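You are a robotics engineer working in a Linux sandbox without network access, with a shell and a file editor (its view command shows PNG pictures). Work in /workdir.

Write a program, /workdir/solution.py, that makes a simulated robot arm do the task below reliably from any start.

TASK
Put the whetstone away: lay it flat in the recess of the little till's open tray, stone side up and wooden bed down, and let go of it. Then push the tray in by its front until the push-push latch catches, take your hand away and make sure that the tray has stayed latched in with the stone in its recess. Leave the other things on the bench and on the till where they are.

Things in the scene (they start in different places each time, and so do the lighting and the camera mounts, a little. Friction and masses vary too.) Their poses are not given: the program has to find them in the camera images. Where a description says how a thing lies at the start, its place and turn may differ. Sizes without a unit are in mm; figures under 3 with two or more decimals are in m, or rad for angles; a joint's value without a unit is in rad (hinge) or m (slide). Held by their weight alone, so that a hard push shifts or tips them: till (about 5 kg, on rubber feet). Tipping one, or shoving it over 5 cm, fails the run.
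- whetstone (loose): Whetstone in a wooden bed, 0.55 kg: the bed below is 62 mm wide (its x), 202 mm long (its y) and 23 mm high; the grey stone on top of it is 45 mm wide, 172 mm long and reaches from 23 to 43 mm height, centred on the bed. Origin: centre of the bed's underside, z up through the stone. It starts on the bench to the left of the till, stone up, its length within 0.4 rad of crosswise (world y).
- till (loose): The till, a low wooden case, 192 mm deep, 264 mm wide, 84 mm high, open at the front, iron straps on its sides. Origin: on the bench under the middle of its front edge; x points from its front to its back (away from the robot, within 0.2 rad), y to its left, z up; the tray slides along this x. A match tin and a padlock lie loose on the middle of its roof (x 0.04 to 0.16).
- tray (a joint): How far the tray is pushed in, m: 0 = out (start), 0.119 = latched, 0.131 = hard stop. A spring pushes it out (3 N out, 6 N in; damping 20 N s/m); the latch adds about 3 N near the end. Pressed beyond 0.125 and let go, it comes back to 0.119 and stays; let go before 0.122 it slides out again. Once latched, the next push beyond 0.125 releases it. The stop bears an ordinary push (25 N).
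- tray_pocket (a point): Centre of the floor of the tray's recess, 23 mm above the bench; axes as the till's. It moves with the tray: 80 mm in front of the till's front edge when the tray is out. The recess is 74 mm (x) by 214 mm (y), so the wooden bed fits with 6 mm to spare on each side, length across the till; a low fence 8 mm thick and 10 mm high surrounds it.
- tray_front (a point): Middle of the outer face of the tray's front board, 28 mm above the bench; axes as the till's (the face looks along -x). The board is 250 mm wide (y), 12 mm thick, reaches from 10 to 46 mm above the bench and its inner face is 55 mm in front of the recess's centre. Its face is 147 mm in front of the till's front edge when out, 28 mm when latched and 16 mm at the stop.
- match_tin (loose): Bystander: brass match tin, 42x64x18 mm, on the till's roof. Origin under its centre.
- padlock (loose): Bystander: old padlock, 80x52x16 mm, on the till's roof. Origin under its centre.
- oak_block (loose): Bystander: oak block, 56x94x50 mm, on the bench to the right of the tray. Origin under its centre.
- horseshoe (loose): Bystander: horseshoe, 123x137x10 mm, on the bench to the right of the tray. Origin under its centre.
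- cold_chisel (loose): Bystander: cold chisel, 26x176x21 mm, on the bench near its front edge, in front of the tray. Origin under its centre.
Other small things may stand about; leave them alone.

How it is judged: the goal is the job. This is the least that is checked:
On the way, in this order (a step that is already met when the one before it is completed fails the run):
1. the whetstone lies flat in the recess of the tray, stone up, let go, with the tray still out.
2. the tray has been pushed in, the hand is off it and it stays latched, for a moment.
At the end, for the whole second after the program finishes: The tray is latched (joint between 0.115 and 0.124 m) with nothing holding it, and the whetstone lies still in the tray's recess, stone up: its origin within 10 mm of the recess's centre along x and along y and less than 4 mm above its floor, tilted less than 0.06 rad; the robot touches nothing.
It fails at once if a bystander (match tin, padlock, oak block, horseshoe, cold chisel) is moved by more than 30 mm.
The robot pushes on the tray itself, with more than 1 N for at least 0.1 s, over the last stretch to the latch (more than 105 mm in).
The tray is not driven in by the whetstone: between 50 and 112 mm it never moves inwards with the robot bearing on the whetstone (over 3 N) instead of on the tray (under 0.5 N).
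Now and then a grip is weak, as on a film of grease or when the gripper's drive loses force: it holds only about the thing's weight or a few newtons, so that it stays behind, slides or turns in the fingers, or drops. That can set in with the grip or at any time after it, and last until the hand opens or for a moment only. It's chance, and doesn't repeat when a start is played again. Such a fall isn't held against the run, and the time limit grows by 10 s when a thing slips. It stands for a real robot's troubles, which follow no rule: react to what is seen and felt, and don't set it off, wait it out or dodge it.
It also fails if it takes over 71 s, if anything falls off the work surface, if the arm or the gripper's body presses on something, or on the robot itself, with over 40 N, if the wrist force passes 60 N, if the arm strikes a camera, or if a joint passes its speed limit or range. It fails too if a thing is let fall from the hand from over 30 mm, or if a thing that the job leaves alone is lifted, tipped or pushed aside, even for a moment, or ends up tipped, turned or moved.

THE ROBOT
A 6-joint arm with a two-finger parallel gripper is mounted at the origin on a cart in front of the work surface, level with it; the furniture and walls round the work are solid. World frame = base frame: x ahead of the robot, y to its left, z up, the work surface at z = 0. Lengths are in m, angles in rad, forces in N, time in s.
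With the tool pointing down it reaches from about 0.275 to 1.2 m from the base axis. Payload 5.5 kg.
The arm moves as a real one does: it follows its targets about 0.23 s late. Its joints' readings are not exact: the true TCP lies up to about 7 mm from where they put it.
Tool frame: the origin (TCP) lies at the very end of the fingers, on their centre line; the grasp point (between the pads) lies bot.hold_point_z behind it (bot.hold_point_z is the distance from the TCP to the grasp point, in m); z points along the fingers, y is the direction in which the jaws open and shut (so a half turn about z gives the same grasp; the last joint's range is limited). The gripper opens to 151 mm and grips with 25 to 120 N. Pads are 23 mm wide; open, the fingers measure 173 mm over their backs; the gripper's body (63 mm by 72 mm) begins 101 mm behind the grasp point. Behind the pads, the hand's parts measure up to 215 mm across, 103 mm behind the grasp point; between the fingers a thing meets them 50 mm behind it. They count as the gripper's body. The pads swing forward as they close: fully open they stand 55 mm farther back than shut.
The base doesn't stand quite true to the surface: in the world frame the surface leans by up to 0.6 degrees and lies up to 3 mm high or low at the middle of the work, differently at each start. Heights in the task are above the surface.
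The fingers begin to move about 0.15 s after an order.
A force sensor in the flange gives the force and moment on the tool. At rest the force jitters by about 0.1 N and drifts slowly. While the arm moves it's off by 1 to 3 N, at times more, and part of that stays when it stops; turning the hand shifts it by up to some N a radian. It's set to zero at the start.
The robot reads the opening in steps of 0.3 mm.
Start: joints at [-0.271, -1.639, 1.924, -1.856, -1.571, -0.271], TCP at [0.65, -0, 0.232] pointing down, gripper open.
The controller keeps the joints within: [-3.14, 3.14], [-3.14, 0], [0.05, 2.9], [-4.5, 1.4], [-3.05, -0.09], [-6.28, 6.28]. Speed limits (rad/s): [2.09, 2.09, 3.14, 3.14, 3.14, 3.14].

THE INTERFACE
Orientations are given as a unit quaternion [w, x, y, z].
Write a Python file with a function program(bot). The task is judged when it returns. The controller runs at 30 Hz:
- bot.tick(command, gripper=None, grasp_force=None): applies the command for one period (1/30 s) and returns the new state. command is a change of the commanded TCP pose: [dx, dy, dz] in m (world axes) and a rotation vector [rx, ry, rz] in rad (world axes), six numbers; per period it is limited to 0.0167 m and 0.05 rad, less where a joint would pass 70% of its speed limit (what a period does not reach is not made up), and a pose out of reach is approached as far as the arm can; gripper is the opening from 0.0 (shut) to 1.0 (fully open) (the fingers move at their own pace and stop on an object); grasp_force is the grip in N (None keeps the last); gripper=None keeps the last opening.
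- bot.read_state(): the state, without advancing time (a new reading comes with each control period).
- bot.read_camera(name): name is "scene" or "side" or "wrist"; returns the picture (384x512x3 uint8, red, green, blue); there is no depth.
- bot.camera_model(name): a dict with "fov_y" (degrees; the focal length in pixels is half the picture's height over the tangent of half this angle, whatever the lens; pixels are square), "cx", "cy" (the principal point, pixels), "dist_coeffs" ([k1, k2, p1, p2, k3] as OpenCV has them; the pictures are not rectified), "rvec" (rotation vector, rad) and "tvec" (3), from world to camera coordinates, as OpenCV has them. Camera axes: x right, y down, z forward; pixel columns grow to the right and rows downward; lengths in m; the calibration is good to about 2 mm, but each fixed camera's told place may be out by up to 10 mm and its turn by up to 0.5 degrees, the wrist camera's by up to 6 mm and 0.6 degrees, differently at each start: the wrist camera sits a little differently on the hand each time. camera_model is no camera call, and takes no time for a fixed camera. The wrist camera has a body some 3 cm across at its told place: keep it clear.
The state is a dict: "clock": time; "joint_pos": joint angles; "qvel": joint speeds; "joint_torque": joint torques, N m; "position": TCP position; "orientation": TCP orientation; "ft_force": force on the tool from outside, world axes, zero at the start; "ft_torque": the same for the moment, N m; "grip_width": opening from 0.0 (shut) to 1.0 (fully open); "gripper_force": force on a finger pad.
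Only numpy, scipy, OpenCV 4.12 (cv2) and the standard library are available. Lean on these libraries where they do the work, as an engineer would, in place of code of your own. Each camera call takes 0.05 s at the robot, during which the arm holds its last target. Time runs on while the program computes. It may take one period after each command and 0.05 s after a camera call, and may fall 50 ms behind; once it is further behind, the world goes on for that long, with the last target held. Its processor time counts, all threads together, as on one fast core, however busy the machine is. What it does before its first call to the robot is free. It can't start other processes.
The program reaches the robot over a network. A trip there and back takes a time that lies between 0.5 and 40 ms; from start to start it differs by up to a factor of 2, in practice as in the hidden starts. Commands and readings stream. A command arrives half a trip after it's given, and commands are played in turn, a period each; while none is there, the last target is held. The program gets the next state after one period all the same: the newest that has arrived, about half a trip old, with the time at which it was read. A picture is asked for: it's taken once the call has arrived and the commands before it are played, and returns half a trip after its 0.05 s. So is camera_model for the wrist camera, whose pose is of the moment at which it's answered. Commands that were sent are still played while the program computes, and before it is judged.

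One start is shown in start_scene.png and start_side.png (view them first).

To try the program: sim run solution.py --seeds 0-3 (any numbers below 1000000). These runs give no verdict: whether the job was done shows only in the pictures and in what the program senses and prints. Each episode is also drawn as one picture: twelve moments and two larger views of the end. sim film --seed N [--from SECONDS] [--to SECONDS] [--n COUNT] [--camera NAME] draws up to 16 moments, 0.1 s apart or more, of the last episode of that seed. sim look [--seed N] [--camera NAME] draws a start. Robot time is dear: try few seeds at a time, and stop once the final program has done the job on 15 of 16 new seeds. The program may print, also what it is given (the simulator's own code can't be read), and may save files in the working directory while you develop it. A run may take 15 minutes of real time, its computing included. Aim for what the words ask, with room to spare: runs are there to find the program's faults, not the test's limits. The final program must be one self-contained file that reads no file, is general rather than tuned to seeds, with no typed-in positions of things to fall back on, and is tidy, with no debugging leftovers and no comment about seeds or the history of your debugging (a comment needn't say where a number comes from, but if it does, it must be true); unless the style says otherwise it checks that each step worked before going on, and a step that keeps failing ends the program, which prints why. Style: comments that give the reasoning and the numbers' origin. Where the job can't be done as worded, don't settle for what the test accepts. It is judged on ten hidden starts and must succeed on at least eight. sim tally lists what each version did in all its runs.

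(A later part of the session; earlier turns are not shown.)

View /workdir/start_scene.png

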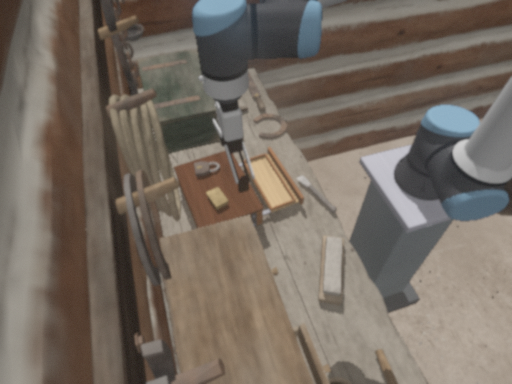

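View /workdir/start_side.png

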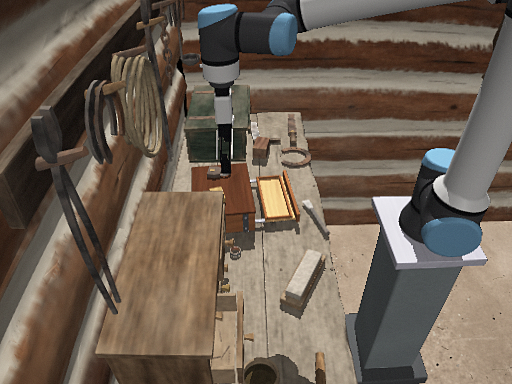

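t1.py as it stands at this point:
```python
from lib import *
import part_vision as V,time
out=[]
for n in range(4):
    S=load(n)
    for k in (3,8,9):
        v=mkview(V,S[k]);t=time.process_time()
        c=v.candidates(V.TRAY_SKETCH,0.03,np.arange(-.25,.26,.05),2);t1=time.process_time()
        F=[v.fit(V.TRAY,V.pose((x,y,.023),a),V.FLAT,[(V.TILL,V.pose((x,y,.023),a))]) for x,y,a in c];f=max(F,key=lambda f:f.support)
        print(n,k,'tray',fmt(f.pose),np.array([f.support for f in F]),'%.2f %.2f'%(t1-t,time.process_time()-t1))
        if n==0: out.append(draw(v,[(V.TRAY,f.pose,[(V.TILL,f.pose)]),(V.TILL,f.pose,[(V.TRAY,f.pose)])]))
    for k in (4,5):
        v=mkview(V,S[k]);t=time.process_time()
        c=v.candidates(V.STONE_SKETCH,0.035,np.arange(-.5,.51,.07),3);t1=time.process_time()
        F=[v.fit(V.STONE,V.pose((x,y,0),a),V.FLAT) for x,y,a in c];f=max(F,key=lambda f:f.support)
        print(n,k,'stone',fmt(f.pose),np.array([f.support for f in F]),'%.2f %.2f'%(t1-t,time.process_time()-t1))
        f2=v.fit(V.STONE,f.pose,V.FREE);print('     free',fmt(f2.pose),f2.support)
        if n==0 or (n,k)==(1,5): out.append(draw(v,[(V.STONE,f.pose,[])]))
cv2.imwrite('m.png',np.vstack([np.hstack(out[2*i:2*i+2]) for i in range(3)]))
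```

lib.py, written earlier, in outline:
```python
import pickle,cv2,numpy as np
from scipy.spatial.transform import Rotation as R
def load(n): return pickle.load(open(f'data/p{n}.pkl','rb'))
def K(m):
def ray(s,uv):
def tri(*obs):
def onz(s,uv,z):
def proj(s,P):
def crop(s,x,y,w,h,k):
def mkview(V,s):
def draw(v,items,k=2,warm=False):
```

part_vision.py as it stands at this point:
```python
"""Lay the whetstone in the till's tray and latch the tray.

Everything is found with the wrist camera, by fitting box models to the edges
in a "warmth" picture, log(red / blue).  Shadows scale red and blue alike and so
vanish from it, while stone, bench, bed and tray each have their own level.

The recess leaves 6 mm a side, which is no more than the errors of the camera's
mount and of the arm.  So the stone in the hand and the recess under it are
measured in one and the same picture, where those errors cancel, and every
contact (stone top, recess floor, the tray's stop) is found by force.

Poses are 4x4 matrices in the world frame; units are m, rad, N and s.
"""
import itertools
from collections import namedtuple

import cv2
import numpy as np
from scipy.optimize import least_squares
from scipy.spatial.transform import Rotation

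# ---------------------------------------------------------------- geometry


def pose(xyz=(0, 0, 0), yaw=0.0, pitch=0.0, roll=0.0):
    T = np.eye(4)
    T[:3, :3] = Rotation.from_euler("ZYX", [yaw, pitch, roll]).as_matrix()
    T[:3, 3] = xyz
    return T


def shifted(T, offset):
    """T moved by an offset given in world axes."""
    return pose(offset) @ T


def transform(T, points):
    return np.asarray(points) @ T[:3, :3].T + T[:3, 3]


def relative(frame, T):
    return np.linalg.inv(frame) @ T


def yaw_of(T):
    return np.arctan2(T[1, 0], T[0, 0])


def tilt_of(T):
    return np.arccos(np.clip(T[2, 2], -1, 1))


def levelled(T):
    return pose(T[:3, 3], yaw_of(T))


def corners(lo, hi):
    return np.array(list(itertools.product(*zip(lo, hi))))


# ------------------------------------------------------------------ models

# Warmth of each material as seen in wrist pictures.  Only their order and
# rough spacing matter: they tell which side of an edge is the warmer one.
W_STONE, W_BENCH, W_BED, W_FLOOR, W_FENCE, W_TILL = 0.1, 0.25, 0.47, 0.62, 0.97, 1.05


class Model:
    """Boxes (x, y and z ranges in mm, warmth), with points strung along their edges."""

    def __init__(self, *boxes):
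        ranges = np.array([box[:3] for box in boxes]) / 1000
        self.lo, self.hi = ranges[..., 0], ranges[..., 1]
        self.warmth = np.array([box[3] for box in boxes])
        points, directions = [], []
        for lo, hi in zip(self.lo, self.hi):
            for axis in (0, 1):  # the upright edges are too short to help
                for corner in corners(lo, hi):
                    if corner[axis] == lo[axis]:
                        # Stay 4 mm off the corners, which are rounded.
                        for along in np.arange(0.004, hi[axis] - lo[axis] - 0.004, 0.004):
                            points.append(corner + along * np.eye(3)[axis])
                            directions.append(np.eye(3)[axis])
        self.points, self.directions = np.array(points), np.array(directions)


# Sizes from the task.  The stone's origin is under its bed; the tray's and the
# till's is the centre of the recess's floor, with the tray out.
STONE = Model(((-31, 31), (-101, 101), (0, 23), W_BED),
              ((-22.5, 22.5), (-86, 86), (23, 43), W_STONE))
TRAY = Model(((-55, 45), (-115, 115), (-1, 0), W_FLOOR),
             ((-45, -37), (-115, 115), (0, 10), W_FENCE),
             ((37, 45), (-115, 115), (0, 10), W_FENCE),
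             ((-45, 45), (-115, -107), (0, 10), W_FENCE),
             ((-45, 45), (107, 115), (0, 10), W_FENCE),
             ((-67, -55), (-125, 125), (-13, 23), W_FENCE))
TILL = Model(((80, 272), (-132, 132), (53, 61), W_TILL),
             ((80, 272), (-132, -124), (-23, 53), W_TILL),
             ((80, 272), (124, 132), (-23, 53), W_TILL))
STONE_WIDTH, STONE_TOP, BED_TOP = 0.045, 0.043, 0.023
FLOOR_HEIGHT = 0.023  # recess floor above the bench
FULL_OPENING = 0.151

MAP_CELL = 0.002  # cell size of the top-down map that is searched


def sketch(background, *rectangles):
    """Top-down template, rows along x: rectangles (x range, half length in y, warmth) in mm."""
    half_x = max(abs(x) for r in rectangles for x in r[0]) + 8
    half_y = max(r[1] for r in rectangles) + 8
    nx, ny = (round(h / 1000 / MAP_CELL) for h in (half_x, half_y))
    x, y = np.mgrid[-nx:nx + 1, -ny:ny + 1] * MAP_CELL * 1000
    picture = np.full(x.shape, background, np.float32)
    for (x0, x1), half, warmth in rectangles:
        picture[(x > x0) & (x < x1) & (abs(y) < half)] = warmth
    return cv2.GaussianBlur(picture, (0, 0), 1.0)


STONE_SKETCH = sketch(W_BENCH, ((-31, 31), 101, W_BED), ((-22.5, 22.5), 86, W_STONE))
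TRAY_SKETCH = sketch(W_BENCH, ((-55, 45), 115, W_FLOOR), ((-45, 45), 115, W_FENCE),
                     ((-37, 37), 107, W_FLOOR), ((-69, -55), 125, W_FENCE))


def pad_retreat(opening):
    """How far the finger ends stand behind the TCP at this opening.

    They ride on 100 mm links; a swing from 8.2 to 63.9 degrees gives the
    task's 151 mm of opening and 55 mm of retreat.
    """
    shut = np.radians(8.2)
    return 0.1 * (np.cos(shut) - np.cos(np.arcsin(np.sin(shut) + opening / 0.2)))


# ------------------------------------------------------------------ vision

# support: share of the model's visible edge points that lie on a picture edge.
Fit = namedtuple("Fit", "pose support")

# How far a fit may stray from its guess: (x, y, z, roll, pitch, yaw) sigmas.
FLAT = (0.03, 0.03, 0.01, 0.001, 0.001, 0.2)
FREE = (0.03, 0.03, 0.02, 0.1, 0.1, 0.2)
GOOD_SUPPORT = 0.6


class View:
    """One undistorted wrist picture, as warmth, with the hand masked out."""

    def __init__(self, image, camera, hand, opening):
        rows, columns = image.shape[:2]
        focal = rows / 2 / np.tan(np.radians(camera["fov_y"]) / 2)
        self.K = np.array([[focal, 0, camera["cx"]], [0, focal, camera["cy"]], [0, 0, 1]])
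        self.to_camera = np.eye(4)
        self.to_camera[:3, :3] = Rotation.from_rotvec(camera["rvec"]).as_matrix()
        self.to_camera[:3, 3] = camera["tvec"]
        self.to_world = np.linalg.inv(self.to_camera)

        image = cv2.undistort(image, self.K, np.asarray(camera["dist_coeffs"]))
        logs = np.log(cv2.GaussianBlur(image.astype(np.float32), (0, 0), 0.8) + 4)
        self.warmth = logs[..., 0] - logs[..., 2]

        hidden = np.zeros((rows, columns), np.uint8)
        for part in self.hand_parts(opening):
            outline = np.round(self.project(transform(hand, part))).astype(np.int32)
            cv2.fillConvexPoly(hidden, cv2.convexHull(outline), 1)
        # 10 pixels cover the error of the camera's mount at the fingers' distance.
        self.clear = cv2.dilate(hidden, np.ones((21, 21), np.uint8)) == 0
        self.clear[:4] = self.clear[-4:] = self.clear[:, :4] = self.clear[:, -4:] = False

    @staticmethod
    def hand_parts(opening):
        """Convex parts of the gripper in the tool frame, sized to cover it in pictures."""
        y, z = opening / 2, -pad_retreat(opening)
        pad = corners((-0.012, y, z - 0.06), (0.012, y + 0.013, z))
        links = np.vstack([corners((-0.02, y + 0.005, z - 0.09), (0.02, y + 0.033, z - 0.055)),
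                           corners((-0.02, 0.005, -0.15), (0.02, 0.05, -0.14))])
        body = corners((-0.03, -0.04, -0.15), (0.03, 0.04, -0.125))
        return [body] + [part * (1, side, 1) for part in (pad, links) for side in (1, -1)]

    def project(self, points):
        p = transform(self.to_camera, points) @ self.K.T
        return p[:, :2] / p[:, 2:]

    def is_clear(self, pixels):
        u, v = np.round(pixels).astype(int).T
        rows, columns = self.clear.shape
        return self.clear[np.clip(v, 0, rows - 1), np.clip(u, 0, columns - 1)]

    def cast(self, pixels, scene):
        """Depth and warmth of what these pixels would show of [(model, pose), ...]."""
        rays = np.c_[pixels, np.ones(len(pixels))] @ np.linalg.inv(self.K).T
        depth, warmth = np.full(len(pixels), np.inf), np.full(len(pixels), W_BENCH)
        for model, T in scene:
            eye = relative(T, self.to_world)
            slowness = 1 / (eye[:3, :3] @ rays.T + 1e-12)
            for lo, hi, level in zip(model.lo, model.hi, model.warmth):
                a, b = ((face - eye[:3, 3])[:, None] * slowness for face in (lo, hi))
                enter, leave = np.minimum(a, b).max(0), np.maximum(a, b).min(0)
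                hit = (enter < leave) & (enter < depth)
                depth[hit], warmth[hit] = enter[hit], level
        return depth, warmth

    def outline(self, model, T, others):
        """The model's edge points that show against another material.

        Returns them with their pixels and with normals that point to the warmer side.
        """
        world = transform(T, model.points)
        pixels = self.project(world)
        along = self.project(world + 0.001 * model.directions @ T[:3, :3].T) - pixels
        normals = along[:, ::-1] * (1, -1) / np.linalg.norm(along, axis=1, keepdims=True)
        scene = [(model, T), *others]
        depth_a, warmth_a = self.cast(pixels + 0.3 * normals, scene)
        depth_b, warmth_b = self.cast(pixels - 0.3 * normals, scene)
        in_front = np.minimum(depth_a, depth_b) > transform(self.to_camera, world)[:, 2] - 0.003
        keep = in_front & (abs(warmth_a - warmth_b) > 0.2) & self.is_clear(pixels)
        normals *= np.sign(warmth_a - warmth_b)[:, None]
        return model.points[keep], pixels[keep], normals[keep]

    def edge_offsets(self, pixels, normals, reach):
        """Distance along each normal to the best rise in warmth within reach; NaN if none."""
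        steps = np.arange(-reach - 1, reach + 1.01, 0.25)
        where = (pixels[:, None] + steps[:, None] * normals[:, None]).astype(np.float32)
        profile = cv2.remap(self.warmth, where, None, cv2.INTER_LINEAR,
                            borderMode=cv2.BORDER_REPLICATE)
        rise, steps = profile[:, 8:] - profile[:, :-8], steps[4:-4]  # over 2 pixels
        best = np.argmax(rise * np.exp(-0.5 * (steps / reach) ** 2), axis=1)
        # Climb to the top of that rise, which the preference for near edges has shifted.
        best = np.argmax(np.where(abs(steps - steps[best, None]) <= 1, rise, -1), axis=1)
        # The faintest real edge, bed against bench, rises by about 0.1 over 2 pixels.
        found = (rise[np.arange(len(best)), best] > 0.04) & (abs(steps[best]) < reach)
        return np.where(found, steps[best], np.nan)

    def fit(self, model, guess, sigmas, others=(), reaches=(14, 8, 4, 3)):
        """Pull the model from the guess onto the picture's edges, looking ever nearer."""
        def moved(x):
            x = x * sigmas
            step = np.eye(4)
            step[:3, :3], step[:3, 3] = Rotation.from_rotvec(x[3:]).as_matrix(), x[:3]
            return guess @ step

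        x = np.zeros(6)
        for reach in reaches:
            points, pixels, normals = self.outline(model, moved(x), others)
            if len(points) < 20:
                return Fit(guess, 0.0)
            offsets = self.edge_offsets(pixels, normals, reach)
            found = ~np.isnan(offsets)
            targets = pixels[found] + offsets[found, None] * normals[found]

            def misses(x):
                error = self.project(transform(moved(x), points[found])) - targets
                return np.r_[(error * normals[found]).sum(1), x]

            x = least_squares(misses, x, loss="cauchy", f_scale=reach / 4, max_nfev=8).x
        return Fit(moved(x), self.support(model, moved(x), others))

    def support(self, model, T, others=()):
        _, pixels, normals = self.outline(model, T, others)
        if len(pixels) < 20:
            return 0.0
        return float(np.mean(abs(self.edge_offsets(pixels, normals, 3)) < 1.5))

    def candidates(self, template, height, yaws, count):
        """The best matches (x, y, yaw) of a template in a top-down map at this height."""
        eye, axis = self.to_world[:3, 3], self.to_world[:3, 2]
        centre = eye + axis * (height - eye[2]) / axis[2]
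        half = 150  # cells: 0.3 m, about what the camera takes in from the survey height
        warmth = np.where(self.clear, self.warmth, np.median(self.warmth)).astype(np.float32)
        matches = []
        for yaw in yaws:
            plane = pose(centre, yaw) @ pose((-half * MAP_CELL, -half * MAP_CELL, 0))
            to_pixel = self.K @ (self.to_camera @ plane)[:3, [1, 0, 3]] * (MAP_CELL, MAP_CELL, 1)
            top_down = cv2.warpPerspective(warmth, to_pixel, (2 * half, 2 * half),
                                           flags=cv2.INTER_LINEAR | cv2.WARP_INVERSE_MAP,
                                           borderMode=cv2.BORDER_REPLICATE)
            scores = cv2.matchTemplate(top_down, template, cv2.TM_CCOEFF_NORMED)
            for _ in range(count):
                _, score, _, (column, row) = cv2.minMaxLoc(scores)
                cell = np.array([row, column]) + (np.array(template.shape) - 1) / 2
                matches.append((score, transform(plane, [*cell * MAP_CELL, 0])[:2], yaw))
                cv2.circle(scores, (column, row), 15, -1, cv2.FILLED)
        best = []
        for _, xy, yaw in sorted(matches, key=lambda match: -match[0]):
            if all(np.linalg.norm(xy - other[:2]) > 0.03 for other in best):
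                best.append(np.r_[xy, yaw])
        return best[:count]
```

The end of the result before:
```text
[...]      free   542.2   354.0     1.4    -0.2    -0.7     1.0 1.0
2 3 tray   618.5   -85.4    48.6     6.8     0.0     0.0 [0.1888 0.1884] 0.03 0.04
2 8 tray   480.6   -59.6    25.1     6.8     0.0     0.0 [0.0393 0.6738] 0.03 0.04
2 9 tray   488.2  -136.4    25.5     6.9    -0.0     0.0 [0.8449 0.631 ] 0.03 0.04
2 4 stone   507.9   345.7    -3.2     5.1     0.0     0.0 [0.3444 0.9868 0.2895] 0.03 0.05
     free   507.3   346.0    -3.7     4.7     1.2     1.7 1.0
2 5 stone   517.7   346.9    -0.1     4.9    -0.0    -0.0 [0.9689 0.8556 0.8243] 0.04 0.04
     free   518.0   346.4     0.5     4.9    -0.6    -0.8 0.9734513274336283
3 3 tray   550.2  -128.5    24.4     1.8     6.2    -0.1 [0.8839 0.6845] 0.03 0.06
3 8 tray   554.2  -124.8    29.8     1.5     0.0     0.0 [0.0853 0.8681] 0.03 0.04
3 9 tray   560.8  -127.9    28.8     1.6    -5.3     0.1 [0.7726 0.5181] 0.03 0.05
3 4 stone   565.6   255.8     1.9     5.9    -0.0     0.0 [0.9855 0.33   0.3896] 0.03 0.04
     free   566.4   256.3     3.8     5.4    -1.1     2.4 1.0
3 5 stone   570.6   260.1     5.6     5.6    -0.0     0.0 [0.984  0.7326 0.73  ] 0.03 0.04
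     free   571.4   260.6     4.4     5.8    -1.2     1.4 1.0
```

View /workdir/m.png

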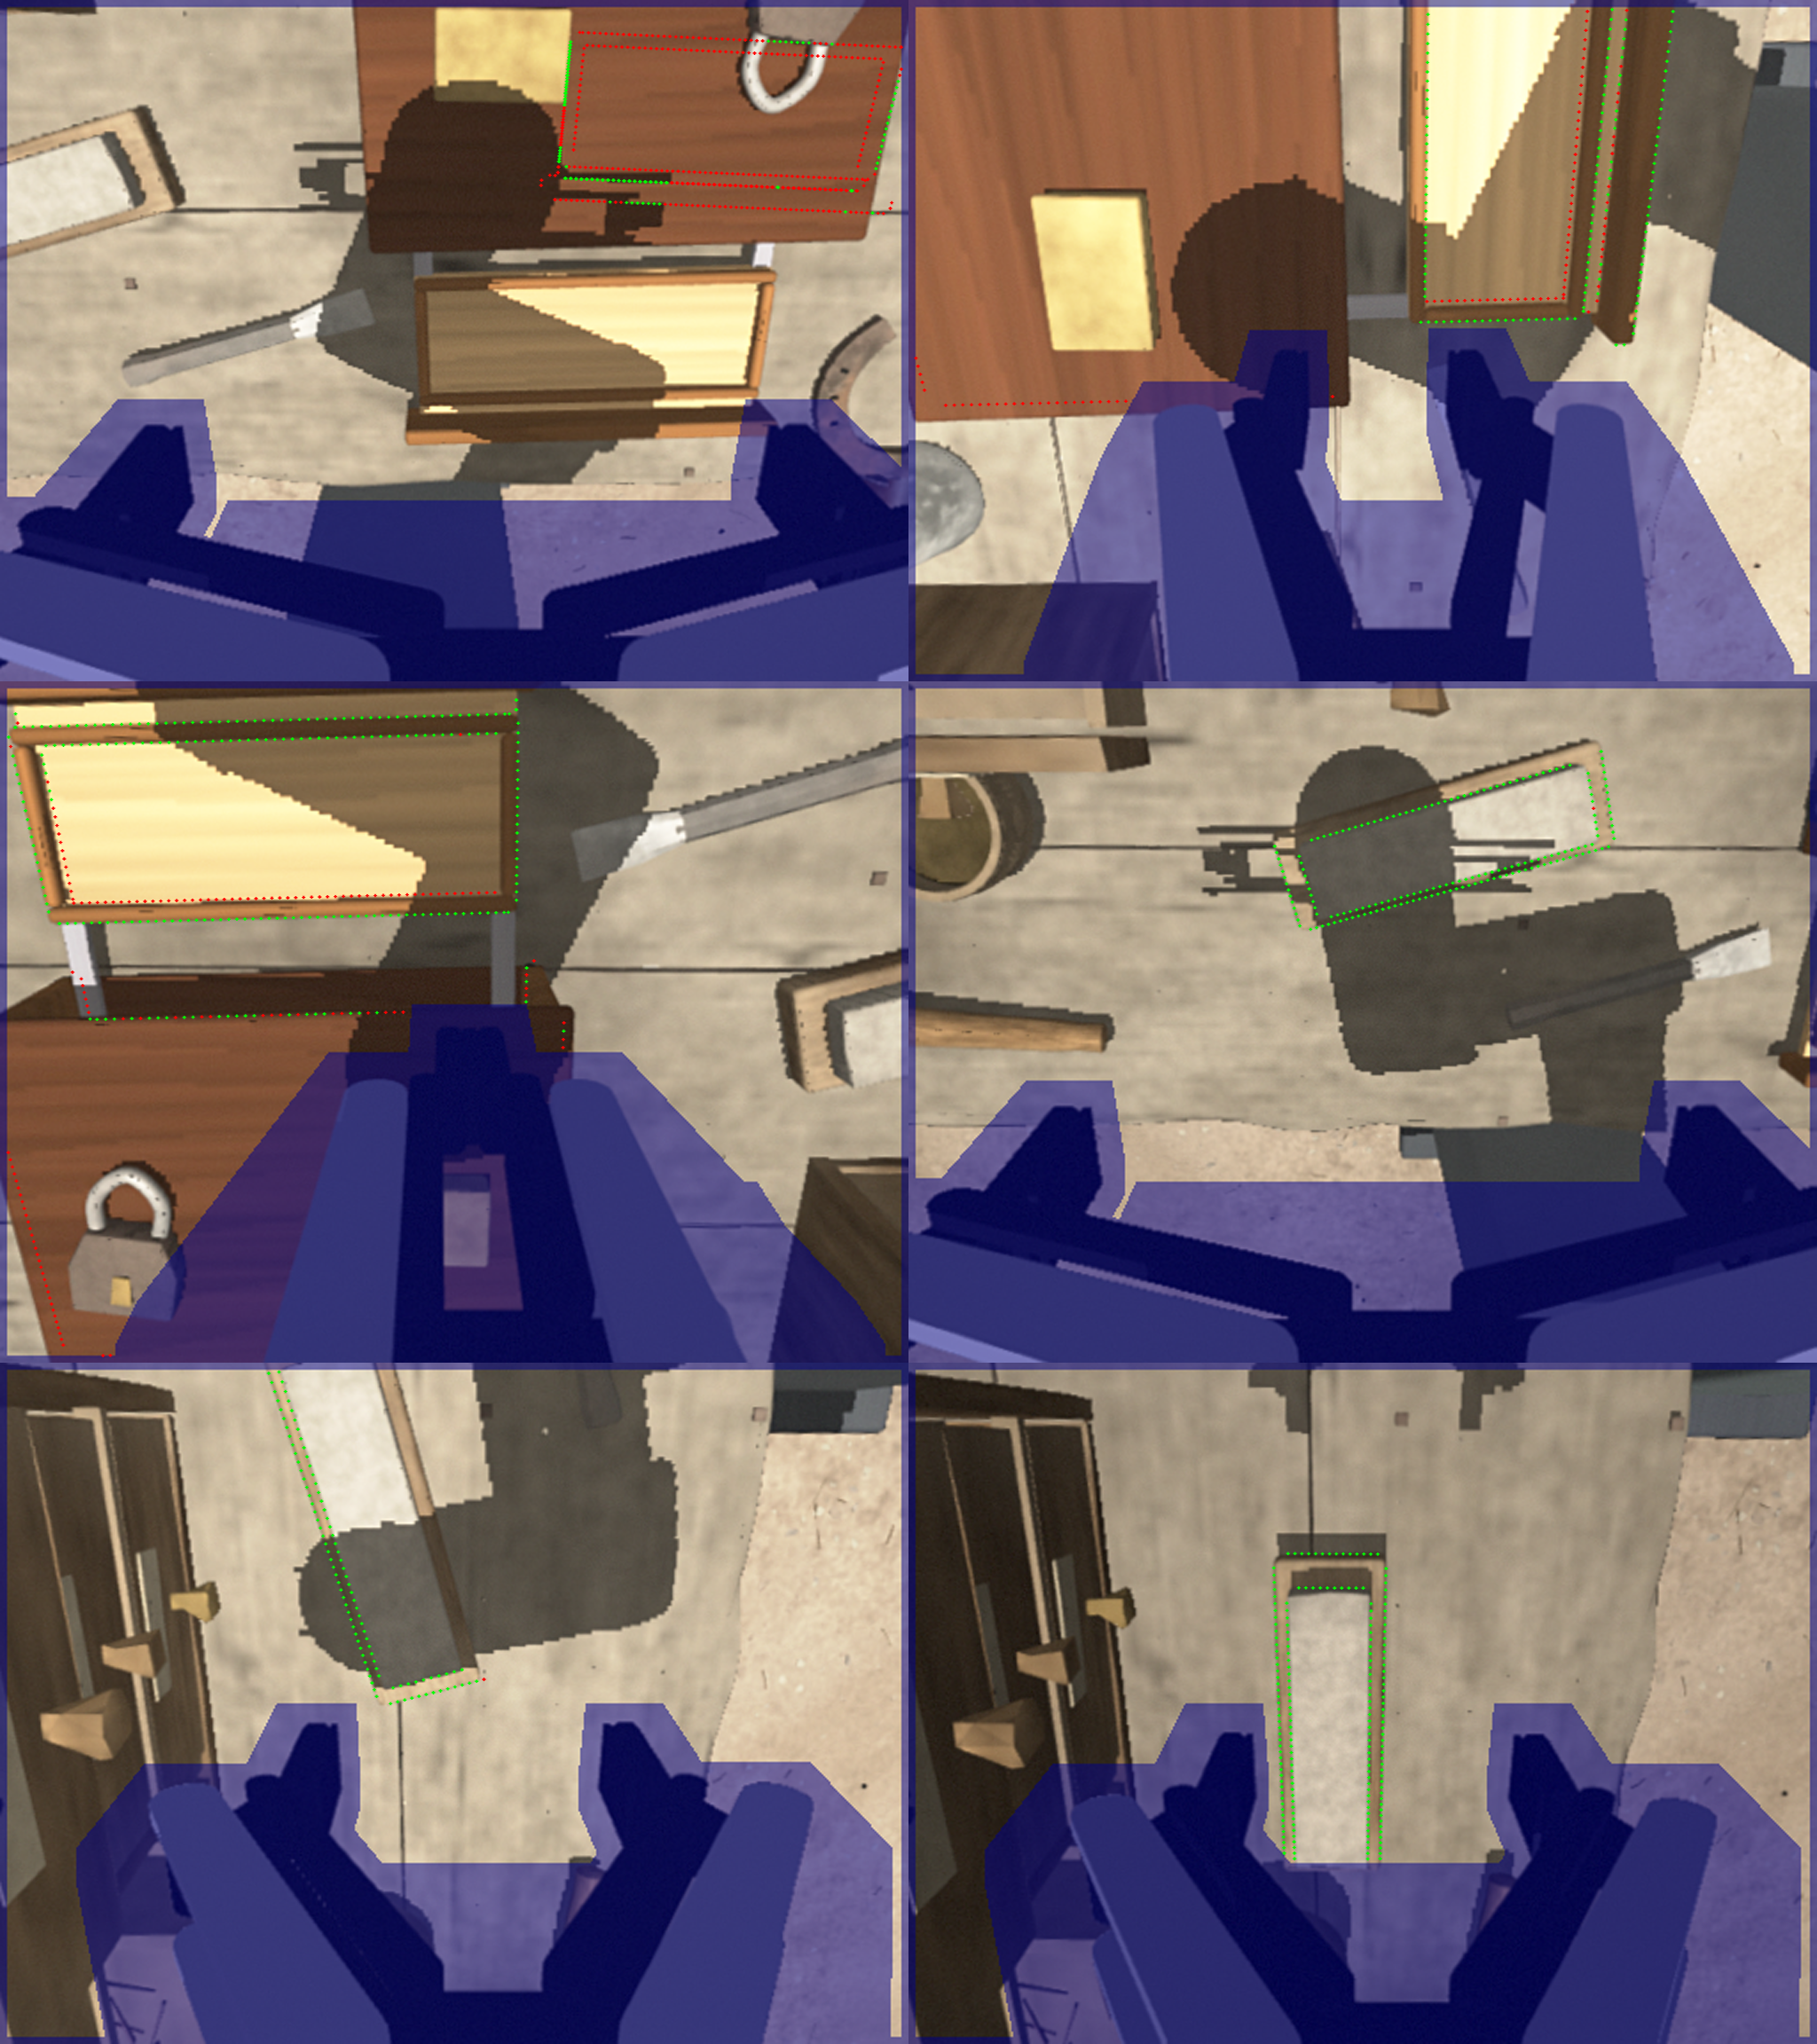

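```bash
cd /workdir; python3 - <<'E'
s=open('part_vision.py').read()
def rep(a,b):
    global s
    assert s.count(a)==1,a
    s=s.replace(a,b)
rep('''    def cast(self, pixels, scene):
''','''    def cast(self, pixels, scene, shrink=0.0):
''')
rep("zip(model.lo, model.hi, model.warmth):\n                a, b","zip(model.lo + shrink, model.hi - shrink, model.warmth):\n                a, b")
rep('''        depth_a, warmth_a = self.cast(pixels + 0.3 * normals, scene)
        depth_b, warmth_b = self.cast(pixels - 0.3 * normals, scene)
        in_front = np.minimum(depth_a, depth_b) > transform(self.to_camera, world)[:, 2] - 0.003
        keep = in_front & (abs(warmth_a - warmth_b) > 0.2) & self.is_clear(pixels)
        normals *= np.sign(warmth_a - warmth_b)[:, None]
''','''        # Shrink the boxes a hair, so that none hides its own edges.
        in_front = self.cast(pixels, scene, 1e-5)[0] > transform(self.to_camera, world)[:, 2]
        step = (self.cast(pixels + 0.3 * normals, scene)[1]
                - self.cast(pixels - 0.3 * normals, scene)[1])
        keep = in_front & (abs(step) > 0.2) & self.is_clear(pixels)
        normals *= np.sign(step)[:, None]
''')
rep("return model.points[keep], pixels[keep], normals[keep]","return np.flatnonzero(keep), pixels[keep], normals[keep]")
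rep("Returns them with their pixels and with normals","Returns their indices, their pixels and normals")
rep('''            points, pixels, normals = self.outline(model, moved(x), others)
            if len(points) < 20:''','''            shown, pixels, normals = self.outline(model, moved(x), others)
            if len(shown) < 20:''')
rep('''                error = self.project(transform(moved(x), points[found])) - targets
                return np.r_[(error * normals[found]).sum(1), x]

            x = least_squares(misses, x, loss="cauchy", f_scale=reach / 4, max_nfev=8).x
''','''                error = self.project(transform(moved(x), model.points[shown[found]])) - targets
                # arctan caps the pull of wrong edges, and leaves the prior on x alone.
                scale = reach / 3
                return np.r_[scale * np.arctan((error * normals[found]).sum(1) / scale), x]

            x = least_squares(misses, x, max_nfev=8).x
''')
rep('''        _, pixels, normals = self.outline(model, T, others)
        if len(pixels) < 20:
            return 0.0
        return float(np.mean(abs(self.edge_offsets(pixels, normals, 3)) < 1.5))
''','''        shown, pixels, normals = self.outline(model, T, others)
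        if len(shown) < 20:
            return 0.0
        on_edge = abs(self.edge_offsets(pixels, normals, 3)) < 2
        # Short and long edges count alike, or a fit slid along its length would pass.
        short = model.directions[shown, 0] > 0
        return float(np.mean([on_edge[kind].sum() / max(kind.sum(), 8) for kind in (short, ~short)]))
''')
rep("return cv2.GaussianBlur(picture, (0, 0), 1.0)","return band_pass(picture)")
rep('''def sketch(''','''def band_pass(picture):
    """Keep outlines and drop areas, whose warmth changes where the light saturates them."""
    return cv2.GaussianBlur(picture, (0, 0), 1.0) - cv2.GaussianBlur(picture, (0, 0), 3.0)


def sketch(''')
rep("cv2.matchTemplate(top_down, template","cv2.matchTemplate(band_pass(top_down), template")
rep('''corners((-0.02, 0.005, -0.15), (0.02, 0.05, -0.14))])
        body = corners((-0.03, -0.04, -0.15), (0.03, 0.04, -0.125))''','''corners((-0.014, 0.012, -0.135), (0.014, 0.05, -0.125))])
        body = corners((-0.014, -0.04, -0.14), (0.014, 0.04, -0.12))''')
open('part_vision.py','w').write(s)
E
python3 t1.py; python3 -c "
from lib import *
import part_vision as V
A=[]
for n,k,b in((3,8,(180,110,160,110)),(1,9,(200,100,160,130)),(2,8,(240,110,160,110))):
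    s=load(n)[k];x,y,w,h=b;h=110
    v=mkview(V,s)
    g=np.clip((v.warmth+.1)/1.2*255,0,255).astype(np.uint8)
    A.append(np.hstack([cv2.resize(i[y:y+h,x:x+w],None,fx=5,fy=5,interpolation=cv2.INTER_CUBIC) for i in (v.img[...,::-1],cv2.cvtColor(g,8))]))
cv2.imwrite('m1.png',np.vstack(A))"
```

View /workdir/m.png

View /workdir/m1.png

```text
0 3 tray   478.9  -137.7    25.5     1.6     0.0     0.0 [0.8571 0.3386] 0.04 0.06
0 8 tray   477.3  -137.6    20.3     1.4     0.0    -0.0 [0.7034 0.3418] 0.03 0.05
0 9 tray   477.4  -138.8    23.1     1.6     0.0     0.0 [0.8713 0.4283] 0.04 0.06
0 4 stone   561.7   233.1    -3.0    15.7    -0.0     0.0 [1. 0. 0.] 0.05 0.02
     free   562.0   233.2    -3.3    15.6    -1.1     0.9 1.0
0 5 stone   564.6   234.7    -4.4    15.6    -0.0     0.0 [1.     0.5    0.4333] 0.05 0.05
     free   565.0   233.7    -1.6    15.8    -1.5     1.9 1.0
1 3 tray   534.4  -154.1    21.8    -8.9     0.0    -0.0 [0.8618 0.3813] 0.04 0.07
1 8 tray   536.5  -145.8    22.6    -8.8     0.0     0.0 [0.719  0.3766] 0.04 0.05
1 9 tray   543.6  -148.0    21.7    -9.0    -0.0     0.0 [0.6062 0.2375] 0.03 0.06
1 4 stone   202.0   101.0     0.0    -0.6     0.0     0.0 [0. 0. 0.] 0.05 0.00
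     free   202.0   101.0     0.0    -0.6     0.0     0.0 0.0
1 5 stone   541.8   353.4     1.3    -0.3    -0.0     0.0 [0.9688 0.4645 0.4167] 0.05 0.05
     free   542.3   354.0     0.3    -0.2    -0.7     0.8 0.9791666666666667
2 3 tray   485.3  -128.3    32.2     6.9    -0.0    -0.0 [0.7878 0.2634] 0.04 0.06
2 8 tray   488.4  -126.0    24.2     6.9     0.0    -0.0 [0.7712 0.3775] 0.04 0.06
2 9 tray   488.1  -136.2    25.8     6.9     0.0    -0.0 [0.9353 0.4371] 0.04 0.06
2 4 stone   507.9   345.7    -3.2     5.1     0.0     0.0 [1.     0.1313 0.4389] 0.04 0.05
     free   507.3   346.0    -3.7     4.8     1.2     1.6 1.0
2 5 stone   517.7   346.9    -0.3     4.9    -0.0    -0.0 [0.9583 0.4278 0.4194] 0.05 0.05
     free   518.0   346.5     0.6     4.9    -0.7    -0.7 0.9479166666666667
3 3 tray   551.2  -127.7    27.1     1.7     0.0     0.0 [0.8128 0.3797] 0.04 0.06
3 8 tray   554.3  -124.7    29.5     1.6     0.0     0.0 [0.7078 0.4555] 0.04 0.05
3 9 tray   558.4  -127.9    29.4     1.6    -0.1     0.0 [0.6584 0.319 ] 0.04 0.05
3 4 stone   565.6   255.8     1.9     5.9    -0.0     0.0 [0.9896 0.4306 0.4493] 0.05 0.05
     free   565.9   256.0     2.2     5.7    -0.8     1.3 1.0
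3 5 stone   570.9   260.2     5.0     5.6    -0.0     0.0 [0.     1.     0.4656] 0.05 0.03
     free   571.4   260.4     4.7     5.7    -1.3     1.0 1.0
```

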